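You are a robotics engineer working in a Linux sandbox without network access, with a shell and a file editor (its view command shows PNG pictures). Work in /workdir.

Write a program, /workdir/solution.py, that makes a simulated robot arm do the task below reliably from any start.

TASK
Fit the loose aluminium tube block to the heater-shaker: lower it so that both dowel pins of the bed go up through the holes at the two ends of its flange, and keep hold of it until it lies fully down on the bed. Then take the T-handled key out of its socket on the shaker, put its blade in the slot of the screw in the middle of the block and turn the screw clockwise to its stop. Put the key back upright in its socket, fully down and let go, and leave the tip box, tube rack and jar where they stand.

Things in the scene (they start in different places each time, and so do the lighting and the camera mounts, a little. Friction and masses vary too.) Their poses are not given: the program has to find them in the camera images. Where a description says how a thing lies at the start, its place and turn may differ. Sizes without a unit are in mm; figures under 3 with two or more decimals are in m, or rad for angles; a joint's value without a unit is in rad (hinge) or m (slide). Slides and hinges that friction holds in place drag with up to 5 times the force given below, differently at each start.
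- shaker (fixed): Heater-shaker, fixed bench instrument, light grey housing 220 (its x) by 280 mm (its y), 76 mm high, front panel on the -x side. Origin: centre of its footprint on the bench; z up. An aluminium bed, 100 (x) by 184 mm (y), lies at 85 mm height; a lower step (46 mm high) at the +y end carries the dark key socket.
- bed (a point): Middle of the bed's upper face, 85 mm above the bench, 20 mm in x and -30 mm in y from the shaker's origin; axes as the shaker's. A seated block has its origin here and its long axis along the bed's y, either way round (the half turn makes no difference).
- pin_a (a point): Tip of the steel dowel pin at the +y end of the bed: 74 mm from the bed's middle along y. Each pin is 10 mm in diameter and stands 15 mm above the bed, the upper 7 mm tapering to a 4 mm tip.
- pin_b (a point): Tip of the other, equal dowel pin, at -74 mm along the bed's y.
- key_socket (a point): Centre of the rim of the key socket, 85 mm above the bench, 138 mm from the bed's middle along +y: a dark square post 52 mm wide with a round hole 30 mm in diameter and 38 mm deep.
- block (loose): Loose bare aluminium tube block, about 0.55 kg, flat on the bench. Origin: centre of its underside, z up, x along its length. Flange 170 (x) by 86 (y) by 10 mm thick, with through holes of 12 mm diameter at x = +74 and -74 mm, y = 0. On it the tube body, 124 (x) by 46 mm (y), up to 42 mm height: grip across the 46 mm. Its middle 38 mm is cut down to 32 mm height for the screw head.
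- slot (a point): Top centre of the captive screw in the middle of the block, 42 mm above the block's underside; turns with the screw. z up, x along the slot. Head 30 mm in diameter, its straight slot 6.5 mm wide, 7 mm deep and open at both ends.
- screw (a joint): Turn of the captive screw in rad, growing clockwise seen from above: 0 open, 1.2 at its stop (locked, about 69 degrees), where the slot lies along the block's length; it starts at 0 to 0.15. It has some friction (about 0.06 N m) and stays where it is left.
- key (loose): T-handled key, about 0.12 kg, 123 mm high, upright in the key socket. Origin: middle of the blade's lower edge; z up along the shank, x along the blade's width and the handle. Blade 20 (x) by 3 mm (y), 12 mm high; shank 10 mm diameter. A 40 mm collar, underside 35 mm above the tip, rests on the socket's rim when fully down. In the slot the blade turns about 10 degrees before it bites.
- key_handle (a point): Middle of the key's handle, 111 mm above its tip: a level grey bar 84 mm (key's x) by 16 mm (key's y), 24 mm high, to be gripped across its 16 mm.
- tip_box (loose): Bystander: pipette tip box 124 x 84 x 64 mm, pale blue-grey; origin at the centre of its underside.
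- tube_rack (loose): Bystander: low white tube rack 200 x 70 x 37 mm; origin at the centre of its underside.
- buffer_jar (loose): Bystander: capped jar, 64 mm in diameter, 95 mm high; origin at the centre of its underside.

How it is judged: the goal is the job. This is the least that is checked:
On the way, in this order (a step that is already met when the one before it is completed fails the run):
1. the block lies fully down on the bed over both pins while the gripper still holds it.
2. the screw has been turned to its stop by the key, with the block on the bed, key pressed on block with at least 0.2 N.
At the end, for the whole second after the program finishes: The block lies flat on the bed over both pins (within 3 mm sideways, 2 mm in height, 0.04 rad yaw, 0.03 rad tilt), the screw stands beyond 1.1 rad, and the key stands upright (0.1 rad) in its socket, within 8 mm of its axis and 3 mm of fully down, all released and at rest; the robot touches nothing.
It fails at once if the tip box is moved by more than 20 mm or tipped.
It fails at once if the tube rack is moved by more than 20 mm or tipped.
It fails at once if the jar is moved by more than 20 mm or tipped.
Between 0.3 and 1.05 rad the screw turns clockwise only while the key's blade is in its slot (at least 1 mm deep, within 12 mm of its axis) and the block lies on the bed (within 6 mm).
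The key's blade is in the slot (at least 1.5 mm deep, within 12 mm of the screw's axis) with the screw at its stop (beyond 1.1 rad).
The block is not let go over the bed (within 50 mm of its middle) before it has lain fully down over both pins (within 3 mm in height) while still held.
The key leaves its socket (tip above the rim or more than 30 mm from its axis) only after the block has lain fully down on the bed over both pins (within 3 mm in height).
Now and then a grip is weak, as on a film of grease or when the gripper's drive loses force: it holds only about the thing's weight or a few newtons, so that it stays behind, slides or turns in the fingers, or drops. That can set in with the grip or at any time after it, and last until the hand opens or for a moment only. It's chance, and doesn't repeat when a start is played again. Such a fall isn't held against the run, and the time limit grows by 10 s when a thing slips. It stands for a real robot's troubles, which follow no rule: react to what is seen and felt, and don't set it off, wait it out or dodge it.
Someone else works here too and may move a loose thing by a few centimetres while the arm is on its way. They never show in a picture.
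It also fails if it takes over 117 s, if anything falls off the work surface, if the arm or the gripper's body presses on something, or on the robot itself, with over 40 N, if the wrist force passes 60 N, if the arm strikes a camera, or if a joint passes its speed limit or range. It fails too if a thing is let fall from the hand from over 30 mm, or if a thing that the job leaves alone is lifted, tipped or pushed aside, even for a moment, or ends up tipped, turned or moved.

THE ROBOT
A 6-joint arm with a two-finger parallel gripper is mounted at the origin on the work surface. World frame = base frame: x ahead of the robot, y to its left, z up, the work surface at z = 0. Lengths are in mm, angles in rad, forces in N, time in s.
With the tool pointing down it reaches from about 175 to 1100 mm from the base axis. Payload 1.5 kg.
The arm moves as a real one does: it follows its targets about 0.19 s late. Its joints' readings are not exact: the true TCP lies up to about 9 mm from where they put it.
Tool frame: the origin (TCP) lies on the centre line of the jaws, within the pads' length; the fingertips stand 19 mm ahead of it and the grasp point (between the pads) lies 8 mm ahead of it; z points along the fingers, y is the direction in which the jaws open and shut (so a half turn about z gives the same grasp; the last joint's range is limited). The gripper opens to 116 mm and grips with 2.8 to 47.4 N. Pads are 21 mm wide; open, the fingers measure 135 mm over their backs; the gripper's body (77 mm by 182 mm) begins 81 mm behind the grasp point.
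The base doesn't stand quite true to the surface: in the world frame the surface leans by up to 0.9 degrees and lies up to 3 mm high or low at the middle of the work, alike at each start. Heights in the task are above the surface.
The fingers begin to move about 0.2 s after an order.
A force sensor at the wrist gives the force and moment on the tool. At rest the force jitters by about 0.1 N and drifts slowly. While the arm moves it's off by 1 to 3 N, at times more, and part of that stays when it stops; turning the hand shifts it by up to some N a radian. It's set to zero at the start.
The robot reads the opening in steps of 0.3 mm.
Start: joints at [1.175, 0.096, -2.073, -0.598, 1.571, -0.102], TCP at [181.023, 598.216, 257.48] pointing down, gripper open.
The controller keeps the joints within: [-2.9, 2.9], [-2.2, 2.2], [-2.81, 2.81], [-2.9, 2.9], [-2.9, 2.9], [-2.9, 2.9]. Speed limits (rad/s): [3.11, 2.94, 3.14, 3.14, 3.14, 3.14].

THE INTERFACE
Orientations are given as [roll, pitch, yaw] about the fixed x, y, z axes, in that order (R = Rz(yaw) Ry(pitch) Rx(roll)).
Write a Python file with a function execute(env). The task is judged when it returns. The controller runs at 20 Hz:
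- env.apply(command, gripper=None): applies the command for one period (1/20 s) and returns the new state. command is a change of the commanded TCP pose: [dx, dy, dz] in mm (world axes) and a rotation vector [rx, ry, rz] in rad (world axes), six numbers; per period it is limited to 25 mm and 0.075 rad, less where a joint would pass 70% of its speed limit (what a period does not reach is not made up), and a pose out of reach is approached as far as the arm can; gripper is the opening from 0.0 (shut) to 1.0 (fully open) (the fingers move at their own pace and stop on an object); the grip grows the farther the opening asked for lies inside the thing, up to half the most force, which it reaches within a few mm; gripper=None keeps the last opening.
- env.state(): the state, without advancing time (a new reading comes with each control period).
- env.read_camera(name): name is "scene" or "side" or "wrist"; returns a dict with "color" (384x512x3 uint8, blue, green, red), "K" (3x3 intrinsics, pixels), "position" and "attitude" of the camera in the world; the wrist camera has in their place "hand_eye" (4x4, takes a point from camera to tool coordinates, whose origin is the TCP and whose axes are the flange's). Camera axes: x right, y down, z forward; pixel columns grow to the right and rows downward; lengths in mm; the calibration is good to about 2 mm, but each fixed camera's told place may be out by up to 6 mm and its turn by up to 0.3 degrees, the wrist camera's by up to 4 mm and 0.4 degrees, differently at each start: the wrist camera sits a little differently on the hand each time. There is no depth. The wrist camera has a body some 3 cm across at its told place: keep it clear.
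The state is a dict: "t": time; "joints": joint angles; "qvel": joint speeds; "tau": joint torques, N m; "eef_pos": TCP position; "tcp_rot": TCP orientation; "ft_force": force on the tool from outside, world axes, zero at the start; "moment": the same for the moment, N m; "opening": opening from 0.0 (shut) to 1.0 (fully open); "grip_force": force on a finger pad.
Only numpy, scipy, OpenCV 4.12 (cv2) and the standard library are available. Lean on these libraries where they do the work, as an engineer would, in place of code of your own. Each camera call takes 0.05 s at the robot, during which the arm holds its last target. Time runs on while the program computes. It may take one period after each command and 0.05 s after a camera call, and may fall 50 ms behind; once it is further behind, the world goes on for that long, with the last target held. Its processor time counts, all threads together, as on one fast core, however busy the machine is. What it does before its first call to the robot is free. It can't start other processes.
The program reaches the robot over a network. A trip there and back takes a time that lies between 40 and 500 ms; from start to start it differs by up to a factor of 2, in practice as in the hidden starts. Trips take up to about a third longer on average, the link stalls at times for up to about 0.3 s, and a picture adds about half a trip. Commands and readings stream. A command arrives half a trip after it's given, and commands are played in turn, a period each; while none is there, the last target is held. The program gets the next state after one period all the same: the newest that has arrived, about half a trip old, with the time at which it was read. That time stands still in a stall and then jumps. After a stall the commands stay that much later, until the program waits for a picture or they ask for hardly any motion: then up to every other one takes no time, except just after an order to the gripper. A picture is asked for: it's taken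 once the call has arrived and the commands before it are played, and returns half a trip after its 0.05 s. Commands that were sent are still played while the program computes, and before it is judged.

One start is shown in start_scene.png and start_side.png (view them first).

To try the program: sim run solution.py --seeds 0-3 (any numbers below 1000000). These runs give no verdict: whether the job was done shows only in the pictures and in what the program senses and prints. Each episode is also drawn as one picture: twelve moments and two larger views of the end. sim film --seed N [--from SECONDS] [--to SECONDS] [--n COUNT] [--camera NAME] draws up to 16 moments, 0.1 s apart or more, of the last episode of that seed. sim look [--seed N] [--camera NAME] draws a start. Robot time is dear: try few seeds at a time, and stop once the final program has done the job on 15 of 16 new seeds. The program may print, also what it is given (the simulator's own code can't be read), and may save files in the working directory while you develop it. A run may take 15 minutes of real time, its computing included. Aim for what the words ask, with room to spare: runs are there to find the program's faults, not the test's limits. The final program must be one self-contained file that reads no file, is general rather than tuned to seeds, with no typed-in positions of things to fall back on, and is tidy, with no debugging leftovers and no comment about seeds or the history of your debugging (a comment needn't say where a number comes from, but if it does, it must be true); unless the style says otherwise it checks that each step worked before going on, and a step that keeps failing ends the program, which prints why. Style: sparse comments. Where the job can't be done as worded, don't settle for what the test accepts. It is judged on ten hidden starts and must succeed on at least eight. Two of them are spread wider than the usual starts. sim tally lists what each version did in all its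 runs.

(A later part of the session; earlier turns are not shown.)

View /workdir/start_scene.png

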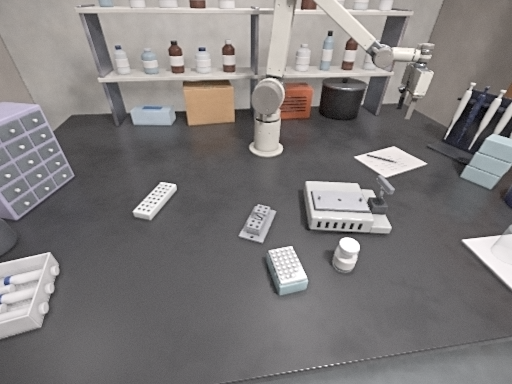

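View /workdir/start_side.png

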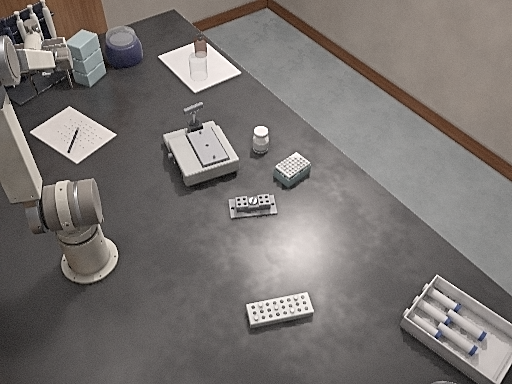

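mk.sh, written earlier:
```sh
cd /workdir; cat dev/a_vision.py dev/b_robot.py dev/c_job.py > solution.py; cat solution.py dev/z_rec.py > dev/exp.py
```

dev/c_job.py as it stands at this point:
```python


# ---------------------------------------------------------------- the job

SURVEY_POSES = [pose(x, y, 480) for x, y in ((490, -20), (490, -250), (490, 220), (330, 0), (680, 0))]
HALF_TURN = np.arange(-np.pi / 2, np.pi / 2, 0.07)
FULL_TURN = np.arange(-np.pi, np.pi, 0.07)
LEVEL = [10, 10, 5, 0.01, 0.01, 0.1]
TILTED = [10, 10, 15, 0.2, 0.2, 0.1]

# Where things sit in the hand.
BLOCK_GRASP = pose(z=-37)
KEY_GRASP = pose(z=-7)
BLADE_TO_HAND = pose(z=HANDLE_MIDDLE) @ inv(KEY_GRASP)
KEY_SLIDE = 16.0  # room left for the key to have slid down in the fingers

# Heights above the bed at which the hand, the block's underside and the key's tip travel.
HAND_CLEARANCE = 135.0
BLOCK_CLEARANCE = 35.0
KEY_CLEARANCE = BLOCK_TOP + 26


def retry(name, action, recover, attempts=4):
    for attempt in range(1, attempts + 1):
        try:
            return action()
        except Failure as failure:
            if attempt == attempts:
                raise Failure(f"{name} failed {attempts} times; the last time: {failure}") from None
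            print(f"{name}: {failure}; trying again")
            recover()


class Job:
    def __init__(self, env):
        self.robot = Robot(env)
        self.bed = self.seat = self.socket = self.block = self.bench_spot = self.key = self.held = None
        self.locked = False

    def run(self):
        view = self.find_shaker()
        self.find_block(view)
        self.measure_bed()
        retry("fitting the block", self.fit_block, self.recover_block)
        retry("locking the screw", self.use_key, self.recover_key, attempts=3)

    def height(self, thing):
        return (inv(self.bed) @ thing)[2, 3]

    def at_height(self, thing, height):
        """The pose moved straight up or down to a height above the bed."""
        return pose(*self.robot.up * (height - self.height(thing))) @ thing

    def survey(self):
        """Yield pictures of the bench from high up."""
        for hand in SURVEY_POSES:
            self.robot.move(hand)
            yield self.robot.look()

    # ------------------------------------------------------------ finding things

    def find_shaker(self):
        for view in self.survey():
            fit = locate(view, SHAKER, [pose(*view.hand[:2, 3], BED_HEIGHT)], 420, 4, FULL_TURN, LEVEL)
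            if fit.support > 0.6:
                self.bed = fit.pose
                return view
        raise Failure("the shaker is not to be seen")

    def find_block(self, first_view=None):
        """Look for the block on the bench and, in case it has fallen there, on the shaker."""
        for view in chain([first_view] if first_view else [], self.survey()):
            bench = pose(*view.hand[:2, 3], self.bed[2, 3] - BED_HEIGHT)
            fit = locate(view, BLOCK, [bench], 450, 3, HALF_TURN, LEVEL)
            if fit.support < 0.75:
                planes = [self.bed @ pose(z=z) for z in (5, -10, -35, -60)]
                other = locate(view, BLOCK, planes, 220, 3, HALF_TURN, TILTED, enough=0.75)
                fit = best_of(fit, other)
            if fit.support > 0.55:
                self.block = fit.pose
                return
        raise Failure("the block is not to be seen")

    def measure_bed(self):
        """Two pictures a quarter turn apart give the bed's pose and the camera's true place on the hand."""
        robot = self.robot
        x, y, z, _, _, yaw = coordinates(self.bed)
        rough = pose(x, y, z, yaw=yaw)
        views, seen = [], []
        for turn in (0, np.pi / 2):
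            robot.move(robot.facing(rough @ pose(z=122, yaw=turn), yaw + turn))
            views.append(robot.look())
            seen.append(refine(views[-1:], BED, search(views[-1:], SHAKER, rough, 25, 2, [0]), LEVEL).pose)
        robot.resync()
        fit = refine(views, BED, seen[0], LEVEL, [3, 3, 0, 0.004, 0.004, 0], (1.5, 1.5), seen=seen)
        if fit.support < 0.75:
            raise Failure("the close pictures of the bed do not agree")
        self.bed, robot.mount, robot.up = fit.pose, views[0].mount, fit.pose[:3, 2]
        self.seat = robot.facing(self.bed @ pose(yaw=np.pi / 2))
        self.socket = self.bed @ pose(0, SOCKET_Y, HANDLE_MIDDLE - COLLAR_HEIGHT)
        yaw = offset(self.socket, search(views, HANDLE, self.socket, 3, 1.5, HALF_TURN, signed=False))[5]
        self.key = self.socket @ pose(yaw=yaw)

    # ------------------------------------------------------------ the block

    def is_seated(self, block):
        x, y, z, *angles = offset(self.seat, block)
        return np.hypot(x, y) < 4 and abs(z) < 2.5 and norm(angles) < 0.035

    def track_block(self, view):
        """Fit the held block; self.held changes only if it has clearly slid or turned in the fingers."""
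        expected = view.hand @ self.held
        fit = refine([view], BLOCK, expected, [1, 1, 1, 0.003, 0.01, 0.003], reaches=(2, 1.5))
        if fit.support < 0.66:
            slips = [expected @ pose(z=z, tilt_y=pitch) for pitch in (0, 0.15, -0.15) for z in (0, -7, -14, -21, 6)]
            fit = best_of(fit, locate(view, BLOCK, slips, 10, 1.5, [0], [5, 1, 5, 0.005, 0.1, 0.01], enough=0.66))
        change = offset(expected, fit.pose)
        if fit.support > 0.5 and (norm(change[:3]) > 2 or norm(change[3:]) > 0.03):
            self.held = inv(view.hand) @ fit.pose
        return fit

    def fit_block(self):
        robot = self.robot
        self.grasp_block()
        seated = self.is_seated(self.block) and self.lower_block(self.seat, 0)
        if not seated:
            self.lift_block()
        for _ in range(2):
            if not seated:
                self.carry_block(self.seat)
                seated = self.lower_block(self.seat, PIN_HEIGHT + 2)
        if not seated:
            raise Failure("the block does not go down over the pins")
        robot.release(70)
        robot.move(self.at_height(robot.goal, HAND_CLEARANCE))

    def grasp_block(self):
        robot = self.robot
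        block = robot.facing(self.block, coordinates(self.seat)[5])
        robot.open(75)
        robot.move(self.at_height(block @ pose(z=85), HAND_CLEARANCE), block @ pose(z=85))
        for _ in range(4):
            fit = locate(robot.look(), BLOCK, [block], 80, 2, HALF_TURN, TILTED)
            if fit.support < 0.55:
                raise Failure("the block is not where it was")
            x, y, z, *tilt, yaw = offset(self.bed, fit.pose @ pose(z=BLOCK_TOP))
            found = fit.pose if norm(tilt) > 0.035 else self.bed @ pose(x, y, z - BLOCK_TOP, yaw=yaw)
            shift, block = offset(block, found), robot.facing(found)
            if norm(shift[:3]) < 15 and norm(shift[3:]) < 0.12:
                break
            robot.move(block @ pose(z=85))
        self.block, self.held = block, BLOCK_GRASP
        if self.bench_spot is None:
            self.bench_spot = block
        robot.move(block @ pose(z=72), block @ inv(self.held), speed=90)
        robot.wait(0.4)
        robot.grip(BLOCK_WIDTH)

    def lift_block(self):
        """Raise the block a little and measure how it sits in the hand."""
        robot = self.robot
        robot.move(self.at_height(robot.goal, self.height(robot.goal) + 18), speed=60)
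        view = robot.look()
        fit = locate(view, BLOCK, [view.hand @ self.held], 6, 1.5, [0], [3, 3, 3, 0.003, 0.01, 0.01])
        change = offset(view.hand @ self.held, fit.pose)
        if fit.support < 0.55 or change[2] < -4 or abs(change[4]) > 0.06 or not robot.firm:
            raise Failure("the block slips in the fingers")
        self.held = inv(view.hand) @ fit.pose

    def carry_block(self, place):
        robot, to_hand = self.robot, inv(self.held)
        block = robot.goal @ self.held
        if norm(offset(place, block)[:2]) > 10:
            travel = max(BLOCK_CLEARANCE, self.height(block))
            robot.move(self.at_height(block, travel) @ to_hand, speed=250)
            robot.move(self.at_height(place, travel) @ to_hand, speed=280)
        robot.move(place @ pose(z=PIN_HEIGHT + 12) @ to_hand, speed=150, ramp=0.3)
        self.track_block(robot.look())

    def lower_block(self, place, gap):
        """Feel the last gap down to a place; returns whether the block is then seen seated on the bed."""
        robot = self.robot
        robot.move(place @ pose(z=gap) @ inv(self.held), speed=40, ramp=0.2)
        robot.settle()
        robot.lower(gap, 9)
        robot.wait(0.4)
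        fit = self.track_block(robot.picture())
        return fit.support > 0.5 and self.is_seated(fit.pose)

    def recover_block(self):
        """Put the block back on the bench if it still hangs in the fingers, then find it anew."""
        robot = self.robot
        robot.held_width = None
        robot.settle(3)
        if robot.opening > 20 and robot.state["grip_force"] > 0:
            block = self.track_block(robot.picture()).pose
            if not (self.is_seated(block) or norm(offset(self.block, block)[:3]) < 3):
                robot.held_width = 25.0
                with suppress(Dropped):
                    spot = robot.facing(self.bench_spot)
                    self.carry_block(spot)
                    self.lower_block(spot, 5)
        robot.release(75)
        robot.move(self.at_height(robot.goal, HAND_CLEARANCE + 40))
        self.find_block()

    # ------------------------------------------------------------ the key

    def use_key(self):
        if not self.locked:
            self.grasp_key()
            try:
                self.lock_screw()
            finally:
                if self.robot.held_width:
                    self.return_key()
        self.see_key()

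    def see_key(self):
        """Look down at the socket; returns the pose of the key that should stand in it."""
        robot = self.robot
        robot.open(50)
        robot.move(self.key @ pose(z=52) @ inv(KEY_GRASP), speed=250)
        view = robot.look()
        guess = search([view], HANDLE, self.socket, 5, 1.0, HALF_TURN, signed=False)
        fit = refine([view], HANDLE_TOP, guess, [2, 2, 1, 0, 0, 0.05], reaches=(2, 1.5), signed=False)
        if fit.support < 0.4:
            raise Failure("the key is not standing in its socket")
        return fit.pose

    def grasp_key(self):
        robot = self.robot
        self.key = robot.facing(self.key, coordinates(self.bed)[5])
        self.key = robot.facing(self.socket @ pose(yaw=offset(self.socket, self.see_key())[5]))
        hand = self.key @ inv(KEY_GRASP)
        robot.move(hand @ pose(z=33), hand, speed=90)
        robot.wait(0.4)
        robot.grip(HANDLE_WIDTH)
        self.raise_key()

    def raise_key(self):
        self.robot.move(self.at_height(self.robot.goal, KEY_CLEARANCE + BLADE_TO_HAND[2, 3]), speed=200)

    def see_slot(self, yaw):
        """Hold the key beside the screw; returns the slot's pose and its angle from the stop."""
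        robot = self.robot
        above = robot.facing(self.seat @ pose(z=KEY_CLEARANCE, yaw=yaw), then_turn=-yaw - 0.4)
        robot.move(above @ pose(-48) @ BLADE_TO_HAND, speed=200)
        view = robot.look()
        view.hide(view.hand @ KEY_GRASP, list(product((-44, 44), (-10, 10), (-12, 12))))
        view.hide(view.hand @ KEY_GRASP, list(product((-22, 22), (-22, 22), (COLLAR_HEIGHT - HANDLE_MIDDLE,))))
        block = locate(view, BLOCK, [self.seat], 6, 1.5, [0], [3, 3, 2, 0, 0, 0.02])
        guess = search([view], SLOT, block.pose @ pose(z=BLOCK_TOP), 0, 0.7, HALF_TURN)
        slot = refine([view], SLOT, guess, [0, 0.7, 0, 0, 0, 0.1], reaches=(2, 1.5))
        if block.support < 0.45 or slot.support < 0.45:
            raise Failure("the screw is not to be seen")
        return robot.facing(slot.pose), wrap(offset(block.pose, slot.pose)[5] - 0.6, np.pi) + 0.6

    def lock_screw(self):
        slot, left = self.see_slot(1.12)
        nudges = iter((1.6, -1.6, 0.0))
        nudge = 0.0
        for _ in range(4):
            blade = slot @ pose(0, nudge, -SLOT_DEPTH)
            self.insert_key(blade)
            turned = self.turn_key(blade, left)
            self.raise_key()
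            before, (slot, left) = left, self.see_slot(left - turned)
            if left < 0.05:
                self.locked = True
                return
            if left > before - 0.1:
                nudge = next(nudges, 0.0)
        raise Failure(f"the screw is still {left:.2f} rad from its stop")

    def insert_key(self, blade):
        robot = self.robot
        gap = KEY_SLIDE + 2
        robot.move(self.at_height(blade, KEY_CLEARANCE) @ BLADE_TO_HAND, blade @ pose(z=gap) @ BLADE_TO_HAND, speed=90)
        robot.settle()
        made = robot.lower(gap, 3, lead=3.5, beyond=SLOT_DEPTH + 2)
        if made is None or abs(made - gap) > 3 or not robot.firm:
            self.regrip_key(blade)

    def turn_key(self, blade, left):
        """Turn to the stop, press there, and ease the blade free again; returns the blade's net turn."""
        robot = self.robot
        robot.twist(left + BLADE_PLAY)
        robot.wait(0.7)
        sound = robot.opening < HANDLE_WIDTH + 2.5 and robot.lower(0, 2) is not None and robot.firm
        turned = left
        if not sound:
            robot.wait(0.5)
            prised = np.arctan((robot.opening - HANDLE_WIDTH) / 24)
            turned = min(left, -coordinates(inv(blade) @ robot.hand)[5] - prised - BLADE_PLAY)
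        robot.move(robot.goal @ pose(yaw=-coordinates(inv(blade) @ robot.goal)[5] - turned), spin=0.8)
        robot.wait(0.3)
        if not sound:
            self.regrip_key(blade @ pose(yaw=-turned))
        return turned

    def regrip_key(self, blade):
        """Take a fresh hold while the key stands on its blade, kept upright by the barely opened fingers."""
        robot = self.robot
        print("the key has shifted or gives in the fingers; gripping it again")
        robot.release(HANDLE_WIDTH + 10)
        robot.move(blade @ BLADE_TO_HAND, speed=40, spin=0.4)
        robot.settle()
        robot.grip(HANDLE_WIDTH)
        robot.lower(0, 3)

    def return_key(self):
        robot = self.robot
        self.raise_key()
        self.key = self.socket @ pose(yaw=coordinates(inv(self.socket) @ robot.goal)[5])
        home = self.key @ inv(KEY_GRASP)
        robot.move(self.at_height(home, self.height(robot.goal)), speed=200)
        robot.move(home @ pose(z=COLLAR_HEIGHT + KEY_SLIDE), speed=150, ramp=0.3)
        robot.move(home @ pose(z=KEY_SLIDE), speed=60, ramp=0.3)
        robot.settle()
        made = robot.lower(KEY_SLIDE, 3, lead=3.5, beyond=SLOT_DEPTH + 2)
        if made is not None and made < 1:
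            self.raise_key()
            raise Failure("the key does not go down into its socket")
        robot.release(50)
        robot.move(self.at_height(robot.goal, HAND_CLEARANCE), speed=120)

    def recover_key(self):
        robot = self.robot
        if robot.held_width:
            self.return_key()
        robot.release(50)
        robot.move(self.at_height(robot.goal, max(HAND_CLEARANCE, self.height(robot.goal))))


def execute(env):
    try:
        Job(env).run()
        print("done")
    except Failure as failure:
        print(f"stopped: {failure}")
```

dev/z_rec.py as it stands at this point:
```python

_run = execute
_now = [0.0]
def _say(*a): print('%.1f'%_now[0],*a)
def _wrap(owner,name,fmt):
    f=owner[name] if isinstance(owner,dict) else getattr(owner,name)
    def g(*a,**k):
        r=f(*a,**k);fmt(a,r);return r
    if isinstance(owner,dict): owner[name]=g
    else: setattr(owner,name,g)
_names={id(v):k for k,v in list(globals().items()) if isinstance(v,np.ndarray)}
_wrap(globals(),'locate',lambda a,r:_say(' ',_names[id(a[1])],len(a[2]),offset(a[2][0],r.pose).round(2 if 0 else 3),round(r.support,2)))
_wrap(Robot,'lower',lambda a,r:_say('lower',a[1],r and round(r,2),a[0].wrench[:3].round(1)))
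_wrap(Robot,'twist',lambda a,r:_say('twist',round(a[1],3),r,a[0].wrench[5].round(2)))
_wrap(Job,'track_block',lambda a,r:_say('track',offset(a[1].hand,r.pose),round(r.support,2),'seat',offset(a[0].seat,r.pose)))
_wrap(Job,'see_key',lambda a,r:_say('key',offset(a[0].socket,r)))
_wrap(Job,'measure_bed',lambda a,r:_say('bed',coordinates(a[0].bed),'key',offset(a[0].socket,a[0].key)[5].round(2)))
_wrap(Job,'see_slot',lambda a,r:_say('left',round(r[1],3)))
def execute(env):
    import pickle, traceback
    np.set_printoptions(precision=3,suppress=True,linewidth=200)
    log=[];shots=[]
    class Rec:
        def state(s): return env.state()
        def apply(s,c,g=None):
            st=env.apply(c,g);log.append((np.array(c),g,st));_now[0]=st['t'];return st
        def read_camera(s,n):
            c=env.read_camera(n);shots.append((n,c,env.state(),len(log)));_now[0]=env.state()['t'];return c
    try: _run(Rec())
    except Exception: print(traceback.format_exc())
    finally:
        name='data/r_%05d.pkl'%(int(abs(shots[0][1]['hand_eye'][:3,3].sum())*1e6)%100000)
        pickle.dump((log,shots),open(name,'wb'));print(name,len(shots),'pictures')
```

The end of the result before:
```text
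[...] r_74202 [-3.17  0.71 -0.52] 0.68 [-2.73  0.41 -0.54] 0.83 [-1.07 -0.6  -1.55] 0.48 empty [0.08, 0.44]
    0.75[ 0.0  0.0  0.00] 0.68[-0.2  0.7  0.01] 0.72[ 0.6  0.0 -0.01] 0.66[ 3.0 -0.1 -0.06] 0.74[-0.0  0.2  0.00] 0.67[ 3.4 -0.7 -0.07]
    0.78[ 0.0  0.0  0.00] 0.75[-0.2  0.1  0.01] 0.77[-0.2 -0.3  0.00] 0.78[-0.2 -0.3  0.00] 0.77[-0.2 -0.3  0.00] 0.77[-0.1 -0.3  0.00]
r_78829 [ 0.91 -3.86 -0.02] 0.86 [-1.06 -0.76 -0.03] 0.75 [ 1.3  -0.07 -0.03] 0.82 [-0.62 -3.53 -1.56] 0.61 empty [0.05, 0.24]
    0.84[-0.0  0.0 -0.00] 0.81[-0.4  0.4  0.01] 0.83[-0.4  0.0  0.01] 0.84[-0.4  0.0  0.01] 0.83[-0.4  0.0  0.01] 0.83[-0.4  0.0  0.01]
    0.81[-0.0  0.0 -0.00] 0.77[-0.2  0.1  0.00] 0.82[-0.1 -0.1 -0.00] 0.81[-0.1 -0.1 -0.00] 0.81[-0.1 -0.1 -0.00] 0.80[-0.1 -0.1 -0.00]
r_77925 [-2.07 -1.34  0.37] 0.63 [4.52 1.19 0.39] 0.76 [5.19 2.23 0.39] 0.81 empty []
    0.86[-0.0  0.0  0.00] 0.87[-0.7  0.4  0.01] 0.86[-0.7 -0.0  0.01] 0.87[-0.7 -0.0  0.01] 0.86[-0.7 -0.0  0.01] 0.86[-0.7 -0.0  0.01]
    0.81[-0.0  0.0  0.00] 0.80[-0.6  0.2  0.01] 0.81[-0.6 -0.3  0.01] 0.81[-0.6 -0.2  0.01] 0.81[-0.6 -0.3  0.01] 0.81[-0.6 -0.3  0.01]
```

```bash
cd /workdir; sed -i 's/        if fit.support < 0.4:\r\?$/        if fit.support < 0.25:/; s/0.1, 0.01\], enough=0.66/0.1, 0.01], enough=0.72/' dev/c_job.py; sh dev/mk.sh; sim run dev/exp.py --seeds 7-10
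```

```text
seed 7: ran (63.93 s, 0.41 s of it while the program computed)
  peaks (forces smoothed over 0.04 s; joint_speed as a share of its limit): {'wrist_N': 11.92, 'joint_speed': 0.46}
  printed:
    3.4   SHAKER 1 [ 67.569 189.093  -1.694  -0.     -0.006  -0.185] 0.8
    3.4   BLOCK 1 [  36.703 -286.767   -2.447    0.008    0.014   -0.455] 0.84
    8.8 bed [561.521 167.97   81.881   0.003   0.012  -0.185] key 0.39
    12.2   BLOCK 1 [ 3.359  2.366 -1.768  0.009 -0.003  0.003] 0.87
    16.2   BLOCK 1 [0.193 0.374 0.55  0.005 0.003 0.002] 0.83
    20.5 track [ -0.374   0.364 -36.971   0.007   0.01    0.002] 0.86 seat [-0.78  -0.441 26.933  0.003  0.006 -0.001]
    26.9 lower 17.0 16.5 [-7.  -0.5  3.5]
    27.8 track [ -0.346   0.448 -36.96    0.008   0.011   0.002] 0.8 seat [-0.411 -0.579  0.288  0.002  0.007  0.   ]
    31.6 key [-2.125 -1.514  2.179 -0.     0.     0.382]
    37.0   BLOCK 1 [-0.745 -0.597 -1.36   0.     0.    -0.002] 0.92
    37.0 left 1.158
    43.1 lower 18.0 17.84 [-3.3 -5.   3. ]
    47.5 twist 1.333 None 0.22
    49.2 lower 0 0.05 [-9.1 -5.   9.1]
    52.5   BLOCK 1 [-0.588  0.235 -0.893  0.     0.     0.   ] 0.9
    52.5 left -0.016
    59.2 lower 16.0 16.26 [-7.1 -3.7  1.8]
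    62.5 key [ 0.582  1.312 -0.606 -0.     0.    -1.57 ]
    done
    data/r_77925.pkl 11 pictures
seed 8: ran (78.7 s, 0.49 s of it while the program computed)
  peaks (forces smoothed over 0.04 s; joint_speed as a share of its limit): {'wrist_N': 19.89, 'joint_speed': 0.45}; upsets: ['block was moved 16 mm at 12.6 s']
  printed:
    3.6   SHAKER 1 [ 60.07  202.176  -0.843   0.01    0.003   0.2  ] 0.71
    3.6   BLOCK 1 [  77.568 -194.866   -2.48     0.004    0.013   -0.72 ] 0.98
    9.6 bed [552.559 182.873  81.895   0.007   0.014   0.202] key -0.17
    13.7   BLOCK 1 [ 0.7   19.347 -2.401  0.01  -0.     0.002] 0.9
    15.7   BLOCK 1 [ 0.818  0.825  1.112  0.009 -0.004  0.   ] 0.88
    21.0   BLOCK 1 [-0.342  0.222 -0.697  0.003 -0.007  0.001] 0.87
    25.9 track [ -0.588   0.293 -38.043   0.003  -0.006  -0.001] 0.83 seat [-0.564 -0.941 27.677 -0.     0.001 -0.002]
    35.7 lower 17.0 16.83 [-2.9 -2.2  5.2]
    36.9 track [ -0.539   0.365 -38.133   0.003  -0.009  -0.001] 0.8 seat [-0.878 -0.849 -0.105 -0.001 -0.002 -0.003]
    41.6 key [-0.089 -0.542  1.7    0.    -0.    -0.172]
    47.5   BLOCK 1 [-1.761 -0.344 -0.845 -0.     0.    -0.002] 0.93
    47.5 left 1.159
    54.6 lower 18.0 16.88 [-2.5  8.8  2.5]
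    59.1 twist 1.334 None 0.38
    61.3 lower 0 0.06 [ 2.6  9.2 13.1]
    64.9   BLOCK 1 [-1.121  1.417 -0.607 -0.     0.    -0.   ] 0.94
    64.9 left -0.007
    73.4 lower 16.0 15.96 [ 2.3 11.6  2.9]
    77.1 key [-0.611  1.546  0.961  0.    -0.     1.568]
    done
    data/r_72304.pkl 13 pictures
seed 9: ran (70.34 s, 0.53 s of it while the program computed)
  peaks (forces smoothed over 0.04 s; joint_speed as a share of its limit): {'wrist_N': 16.3, 'joint_speed': 0.47}; upsets: ['block was moved 22 mm at 12.1 s']
  printed:
    3.5   SHAKER 1 [100.229 145.741  -2.262   0.007  -0.001   0.196] 0.86
    3.5   BLOCK 1 [ -63.929 -207.596   -0.359    0.002    0.008   -0.994] 0.95
    9.1 bed [590.354 127.364  81.873   0.006   0.01    0.197] key 0.46
    13.3   BLOCK 1 [ -4.531 -20.14   -2.494   0.008   0.003   0.001] 0.93
    15.0   BLOCK 1 [ 0.502  1.106  1.193  0.009 -0.001  0.001] 0.94
    19.1   BLOCK 1 [ 0.196 -0.173  0.389  0.002 -0.007  0.002] 0.82
    24.1 track [  0.313  -0.445 -37.179  -0.001  -0.01    0.001] 0.68 seat [ 0.087  0.703 25.653 -0.    -0.003 -0.001]
    30.9 lower 17.0 16.16 [-2.1 -2.8  5.2]
    32.0 track [  0.429  -0.199 -36.885   0.002  -0.014   0.002] 0.73 seat [-0.129  0.53   0.066  0.001 -0.007 -0.   ]
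    36.0 key [-0.595 -0.799  1.269  0.    -0.     0.512]
    41.7   BLOCK 1 [-0.407  1.617 -0.851 -0.     0.    -0.001] 0.87
    41.7 left 1.199
    47.8 lower 18.0 17.81 [-4.7 -2.5  2.2]
    52.5 twist 1.374 None 0.53
    54.6 lower 0 0.05 [-9.4  1.3  9.2]
    58.2   BLOCK 1 [-0.321  1.692 -0.142 -0.     0.    -0.002] 0.84
    58.2 left -0.005
    65.5 lower 16.0 16.36 [-9.4 -0.4  3.4]
    68.8 key [ 0.283  2.826 -1.205  0.    -0.     1.568]
    done
    data/r_74820.pkl 12 pictures
seed 10: ran (64.57 s, 0.43 s of it while the program computed)
  peaks (forces smoothed over 0.04 s; joint_speed as a share of its limit): {'wrist_N': 16.61, 'joint_speed': 0.46}
  printed:
    3.4   SHAKER 1 [ 89.001 137.015  -4.853   0.003  -0.     -0.242] 0.83
    3.4   BLOCK 1 [ -81.36  -218.724   -0.5      0.009    0.009   -1.314] 0.97
    8.9 bed [582.633 112.976  77.889   0.005   0.006  -0.241] key 0.39
    12.0   BLOCK 1 [-3.709 -2.677 -3.19  -0.001 -0.008  0.001] 0.89
    16.2   BLOCK 1 [ 0.728  0.141  1.073 -0.001 -0.012  0.002] 0.84
    20.2 track [  0.034  -0.076 -36.819  -0.005  -0.006   0.001] 0.68 seat [-1.213 -0.032 25.976 -0.003  0.006 -0.002]
    26.5 lower 17.0 16.15 [-7.3 -1.9  6.1]
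    27.4 track [  0.188   0.259 -36.629  -0.     -0.009   0.002] 0.78 seat [-0.561 -0.081  0.463  0.     0.002  0.001]
    31.3 key [-3.892 -1.119  0.155  0.    -0.     0.456]
    36.8   BLOCK 1 [-0.732 -0.516 -0.881 -0.    -0.    -0.001] 0.96
    36.8 left 1.122
    42.8 lower 18.0 18.15 [3.1 0.9 2.5]
    47.4 twist 1.297 None 0.31
    49.8 lower 0 0.04 [ 0.6 -2.8 13.5]
    53.2   BLOCK 1 [-0.842 -0.404 -0.51  -0.    -0.    -0.001] 0.91
    53.2 left 0.004
    60.0 lower 16.0 16.55 [ 3.2 -3.4  3.7]
    63.1 key [-0.385 -2.184 -1.229  0.    -0.     1.569]
    done
    data/r_79322.pkl 11 pictures
seed 7 drawn, picture: /workdir/pics/film_15_7.png
seed 8 drawn, picture: /workdir/pics/film_15_8.png
seed 9 drawn, picture: /workdir/pics/film_15_9.png
seed 10 drawn, picture: /workdir/pics/film_15_10.png
4 run
```

```bash
cd /workdir; python3 - <<'E'
s=open('dev/c_job.py').read()
a=s.index("    def lock_screw");b=s.index("    def turn_key")
s=s[:a]+'''    def lock_screw(self):
        slot, left = self.see_slot(1.12)
        for _ in range(3):
            turned = self.turn_key(self.insert_key(slot), left)
            self.raise_key()
            slot, left = self.see_slot(left - turned)
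            if left < 0.05:
                self.locked = True
                return
        raise Failure(f"the screw is still {left:.2f} rad from its stop")

    def insert_key(self, slot):
        """Feel the blade down into the slot, trying to either side if it lands on the head."""
        robot = self.robot
        gap, height = KEY_SLIDE + 2, KEY_CLEARANCE
        for sideways in (0, 2.2, -2.2, 0):
            blade = slot @ pose(0, sideways, -SLOT_DEPTH)
            robot.move(self.at_height(blade, height) @ BLADE_TO_HAND, blade @ pose(z=gap) @ BLADE_TO_HAND, speed=90)
            robot.settle()
            made = robot.lower(gap, 3, lead=3.5, beyond=SLOT_DEPTH + 2)
            short = -np.inf if made is None else gap - made
            if abs(short - SLOT_DEPTH) > 2.5:
                break
            gap = short + 2
            height = self.height(blade) + gap
        if abs(short) > 3 or not robot.firm:
            self.regrip_key(blade)
        return blade

'''+s[b:]
s=s.replace('''            robot.move(self.at_height(blade, height) @ BLADE_TO_HAND, blade @ pose(z=gap) @ BLADE_TO_HAND, speed=90)
''','''            start = blade @ pose(z=gap) @ BLADE_TO_HAND
            clear = max(self.height(robot.goal), self.height(start))
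            robot.move(self.at_height(robot.goal, clear), self.at_height(start, clear), start, speed=90)
''').replace("        gap, height = KEY_SLIDE + 2, KEY_CLEARANCE\n","        gap = KEY_SLIDE + 2\n").replace("            height = self.height(blade) + gap\n","")
open('dev/c_job.py','w').write(s)
s=open('dev/z_rec.py').read()
s=s.replace("            st=env.apply(c,g);","            g=_fault(g);st=env.apply(c,g);").replace("def execute(env):","def _fault(g): return g\ndef execute(env):")
open('dev/z_rec.py','w').write(s)
E
sh dev/mk.sh
cat > dev/f_common.py <<'E'

_F={'at':None,'g':None,'n':0,'len':None,'on':False}
def _fault(g):
    if g is not None:
        if _F['on']: _F.update(at=None,on=False)
        return g
    if _F['at'] is not None:
        _F['n']+=1
        if _F['n']==_F['at']: _say('FAULT on');_F['on']=True;return _F['g']/116
        if _F['len'] and _F['n']==_F['at']+_F['len']: _F.update(at=None,on=False);return 0.0
    return None
def _once(owner,name,before):
    f=getattr(owner,name);c=[0]
    def g(*a,**k):
        c[0]+=1
        if c[0]==1: a=before(a) or a
        return f(*a,**k)
    setattr(owner,name,g)
def _weak(owner,name,periods,g,length=None): _once(owner,name,lambda a:_F.update(at=periods,g=g,n=0,len=length))
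def _high_key(mm):
    f=Robot.grip;c=[0]
    def g(r,w):
        if w<20 and not c[0]: c[0]=1;r.move(r.goal@pose(z=mm));r.wait(.6)
        return f(r,w)
    Robot.grip=g
E
(cat dev/exp.py dev/f_common.py; echo "_weak(Job,'lift_block',1,45.96); _high_key(12)") > dev/fa.py
(cat dev/exp.py dev/f_common.py; echo "_weak(Job,'carry_block',26,45.96); _once(Job,'insert_key',lambda a:(a[0],a[1]@pose(0,3,0)))") > dev/fb.py
sim run dev/fa.py --seeds 11; sim run dev/fb.py --seeds 12
```

```text
seed 11: ran (92.65 s, 0.56 s of it while the program computed)
  peaks (forces smoothed over 0.04 s; joint_speed as a share of its limit): {'wrist_N': 17.69, 'joint_speed': 0.43}
  printed:
    3.3   SHAKER 1 [ 27.288 151.493  -4.98    0.001   0.001  -0.329] 0.79
    3.3   BLOCK 1 [  40.955 -264.213    0.391   -0.002    0.002    0.462] 0.99
    8.7 bed [521.864 134.741  78.679  -0.001  -0.003  -0.328] key -0.45
    11.7   BLOCK 1 [ 8.057  2.057 -4.445  0.01  -0.005 -0.001] 0.91
    14.0 FAULT on
    15.8   BLOCK 1 [ 0.418  0.786  0.486  0.006 -0.     0.001] 0.89
    fitting the block: the block slips in the fingers; trying again
    16.3 track [  0.412   0.799 -36.548   0.006  -0.      0.001] 0.89 seat [-385.606 -147.252  -69.95     0.005   -0.005   -0.782]
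    17.7 track [  0.399   0.792 -36.552   0.006  -0.      0.001] 0.88 seat [-385.577 -147.166  -61.009    0.005   -0.005   -0.782]
    22.2 lower 5 5.06 [-4.   2.4  5.3]
    23.0 track [  0.409   0.84  -36.431   0.008  -0.      0.002] 0.88 seat [-385.922 -148.21   -87.808    0.003   -0.005   -0.782]
    27.2   BLOCK 1 [  45.167 -259.573    0.396   -0.001    0.003    0.463] 0.99
    30.3   BLOCK 1 [ 2.781  1.283 -3.541  0.01  -0.006 -0.003] 0.92
    34.3   BLOCK 1 [0.957 0.804 1.039 0.007 0.001 0.002] 0.85
    38.3 track [  0.392   0.815 -36.368   0.009   0.011   0.   ] 0.74 seat [-0.805 -0.382 26.914  0.002  0.01  -0.002]
    44.7 lower 17.0 16.97 [-6.4 -2.3  4.6]
    45.5 track [  0.652   0.899 -36.389   0.011   0.004   0.002] 0.7 seat [-0.464 -0.314 -0.066  0.004  0.003  0.   ]
    50.1 key [-0.147  0.68  -0.143 -0.    -0.    -0.454]
    56.2   BLOCK 1 [-1.006 -0.24  -1.112 -0.     0.     0.   ] 0.91
    56.2 left 1.089
    59.8 lower 18.0 6.42 [-2.4  3.6  3.4]
    the key has shifted or gives in the fingers; gripping it again
    65.1 lower 0 None [-2.   4.2  1.5]
    70.0 twist 1.264 None 0.25
    73.5 lower 0 None [2.3 3.3 1.9]
    the key has shifted or gives in the fingers; gripping it again
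    79.5 lower 0 0.12 [-1.   4.4  5.9]
    81.7   BLOCK 1 [-0.63  -0.924 -0.741 -0.     0.    -0.013] 0.94
    81.7 left 0.005
    88.1 lower 16.0 16.31 [-1.3  3.4  3.2]
    91.2 key [ 0.545 -1.741 -2.06  -0.    -0.     1.571]
    done
    data/r_72229.pkl 17 pictures
seed 11 drawn, picture: /workdir/pics/film_16_11.png
1 run
seed 12: ran (109.44 s, 2.41 s of it while the program computed)
  peaks (forces smoothed over 0.04 s; joint_speed as a share of its limit): {'wrist_N': 17.61, 'joint_speed': 0.43}
  printed:
    4.0   SHAKER 1 [ 43.158 193.339   2.897   0.007  -0.014  -0.223] 0.72
    4.0   BLOCK 1 [ 117.463 -134.729   -4.887    0.015    0.01    -1.21 ] 0.99
    9.7 bed [534.225 171.145  84.106   0.005   0.01   -0.223] key -0.45
    12.7   BLOCK 1 [-2.719 -0.987 -1.254  0.004 -0.    -0.001] 0.95
    16.8   BLOCK 1 [ 0.467 -0.334  0.597 -0.    -0.012  0.001] 0.87
    18.1 FAULT on
    20.7   BLOCK 15 [ 4.387 -1.091 -5.868 -0.    -0.009  0.   ] 0.32
    20.7 track [  4.926  -1.423 -42.216  -0.001  -0.022   0.001] 0.32 seat [ 4.049 -1.307 21.281  0.    -0.009 -0.   ]
    30.8 lower 17.0 None [-0.6  0.5 -0.2]
    31.8   BLOCK 15 [ 6.755 -4.985  4.029  0.003 -0.024  0.004] 0.26
    31.8 track [  7.174  -5.315 -32.29    0.003  -0.036   0.004] 0.26 seat [ 6.232 -5.653 -0.451  0.003 -0.024  0.002]
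    33.9   BLOCK 15 [ 4.327 -1.816 -5.2   -0.001 -0.013 -0.   ] 0.32
    33.9 track [  4.858  -2.147 -41.548  -0.001  -0.025   0.   ] 0.32 seat [ 4.166 -1.309 21.266  0.001 -0.012 -0.001]
    44.2 lower 17.0 None [-0.2  0.1 -0.1]
    45.2   BLOCK 15 [ 4.374 -1.512 21.946 -0.001 -0.006  0.   ] 0.33
    45.2 track [  4.57   -1.843 -14.404  -0.001  -0.019   0.001] 0.33 seat [ 4.152 -1.601 17.109 -0.001 -0.006 -0.   ]
    fitting the block: the block does not go down over the pins; trying again
    49.8   BLOCK 1 [65.018  9.071  4.228 -0.004 -0.01   1.304] 0.42
    49.8   BLOCK 4 [  59.428 -160.197  -36.706   -0.05     0.024   -1.562] 0.42
    52.3   BLOCK 1 [ 70.786 273.436  -0.572  -0.021  -0.007   1.341] 0.39
    52.3   BLOCK 4 [  60.436 -147.067  -38.602    0.609   -0.002    1.561] 0.98
    55.6   BLOCK 1 [-4.695  0.014 -2.008  0.004  0.017  0.002] 0.85
    59.6   BLOCK 1 [ 0.773 -0.43   0.761 -0.002 -0.009 -0.001] 0.78
    62.7 track [  0.32   -0.6   -36.692  -0.005  -0.009  -0.002] 0.86 seat [-0.804 -0.507 26.877 -0.002  0.001 -0.001]
    70.1 lower 17.0 16.95 [-7.1  0.4  5.6]
    71.1 track [  0.339  -0.328 -36.651  -0.001  -0.008  -0.001] 0.84 seat [-0.686 -0.38  -0.145  0.002  0.    -0.   ]
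    75.7 key [-2.237 -0.089 -0.979 -0.    -0.    -0.444]
    81.2   BLOCK 1 [-1.179  0.233 -0.685 -0.     0.    -0.001] 0.92
    81.2 left 1.172
    87.3 lower 18.0 18.14 [-0.3  0.6  2.1]
    92.0 twist 1.347 None 0.49
    94.3 lower 0 0.0 [-0.6 -2.   9.7]
    97.7   BLOCK 1 [-1.07   0.323 -0.228 -0.     0.    -0.001] 0.97
    97.7 left -0.004
    104.5 lower 16.0 15.88 [ 0.1 -0.6  3.7]
    107.9 key [-0.859 -2.662  2.225 -0.    -0.     1.568]
    done
    data/r_77530.pkl 20 pictures
seed 12 drawn, picture: /workdir/pics/film_17_12.png
1 run
```

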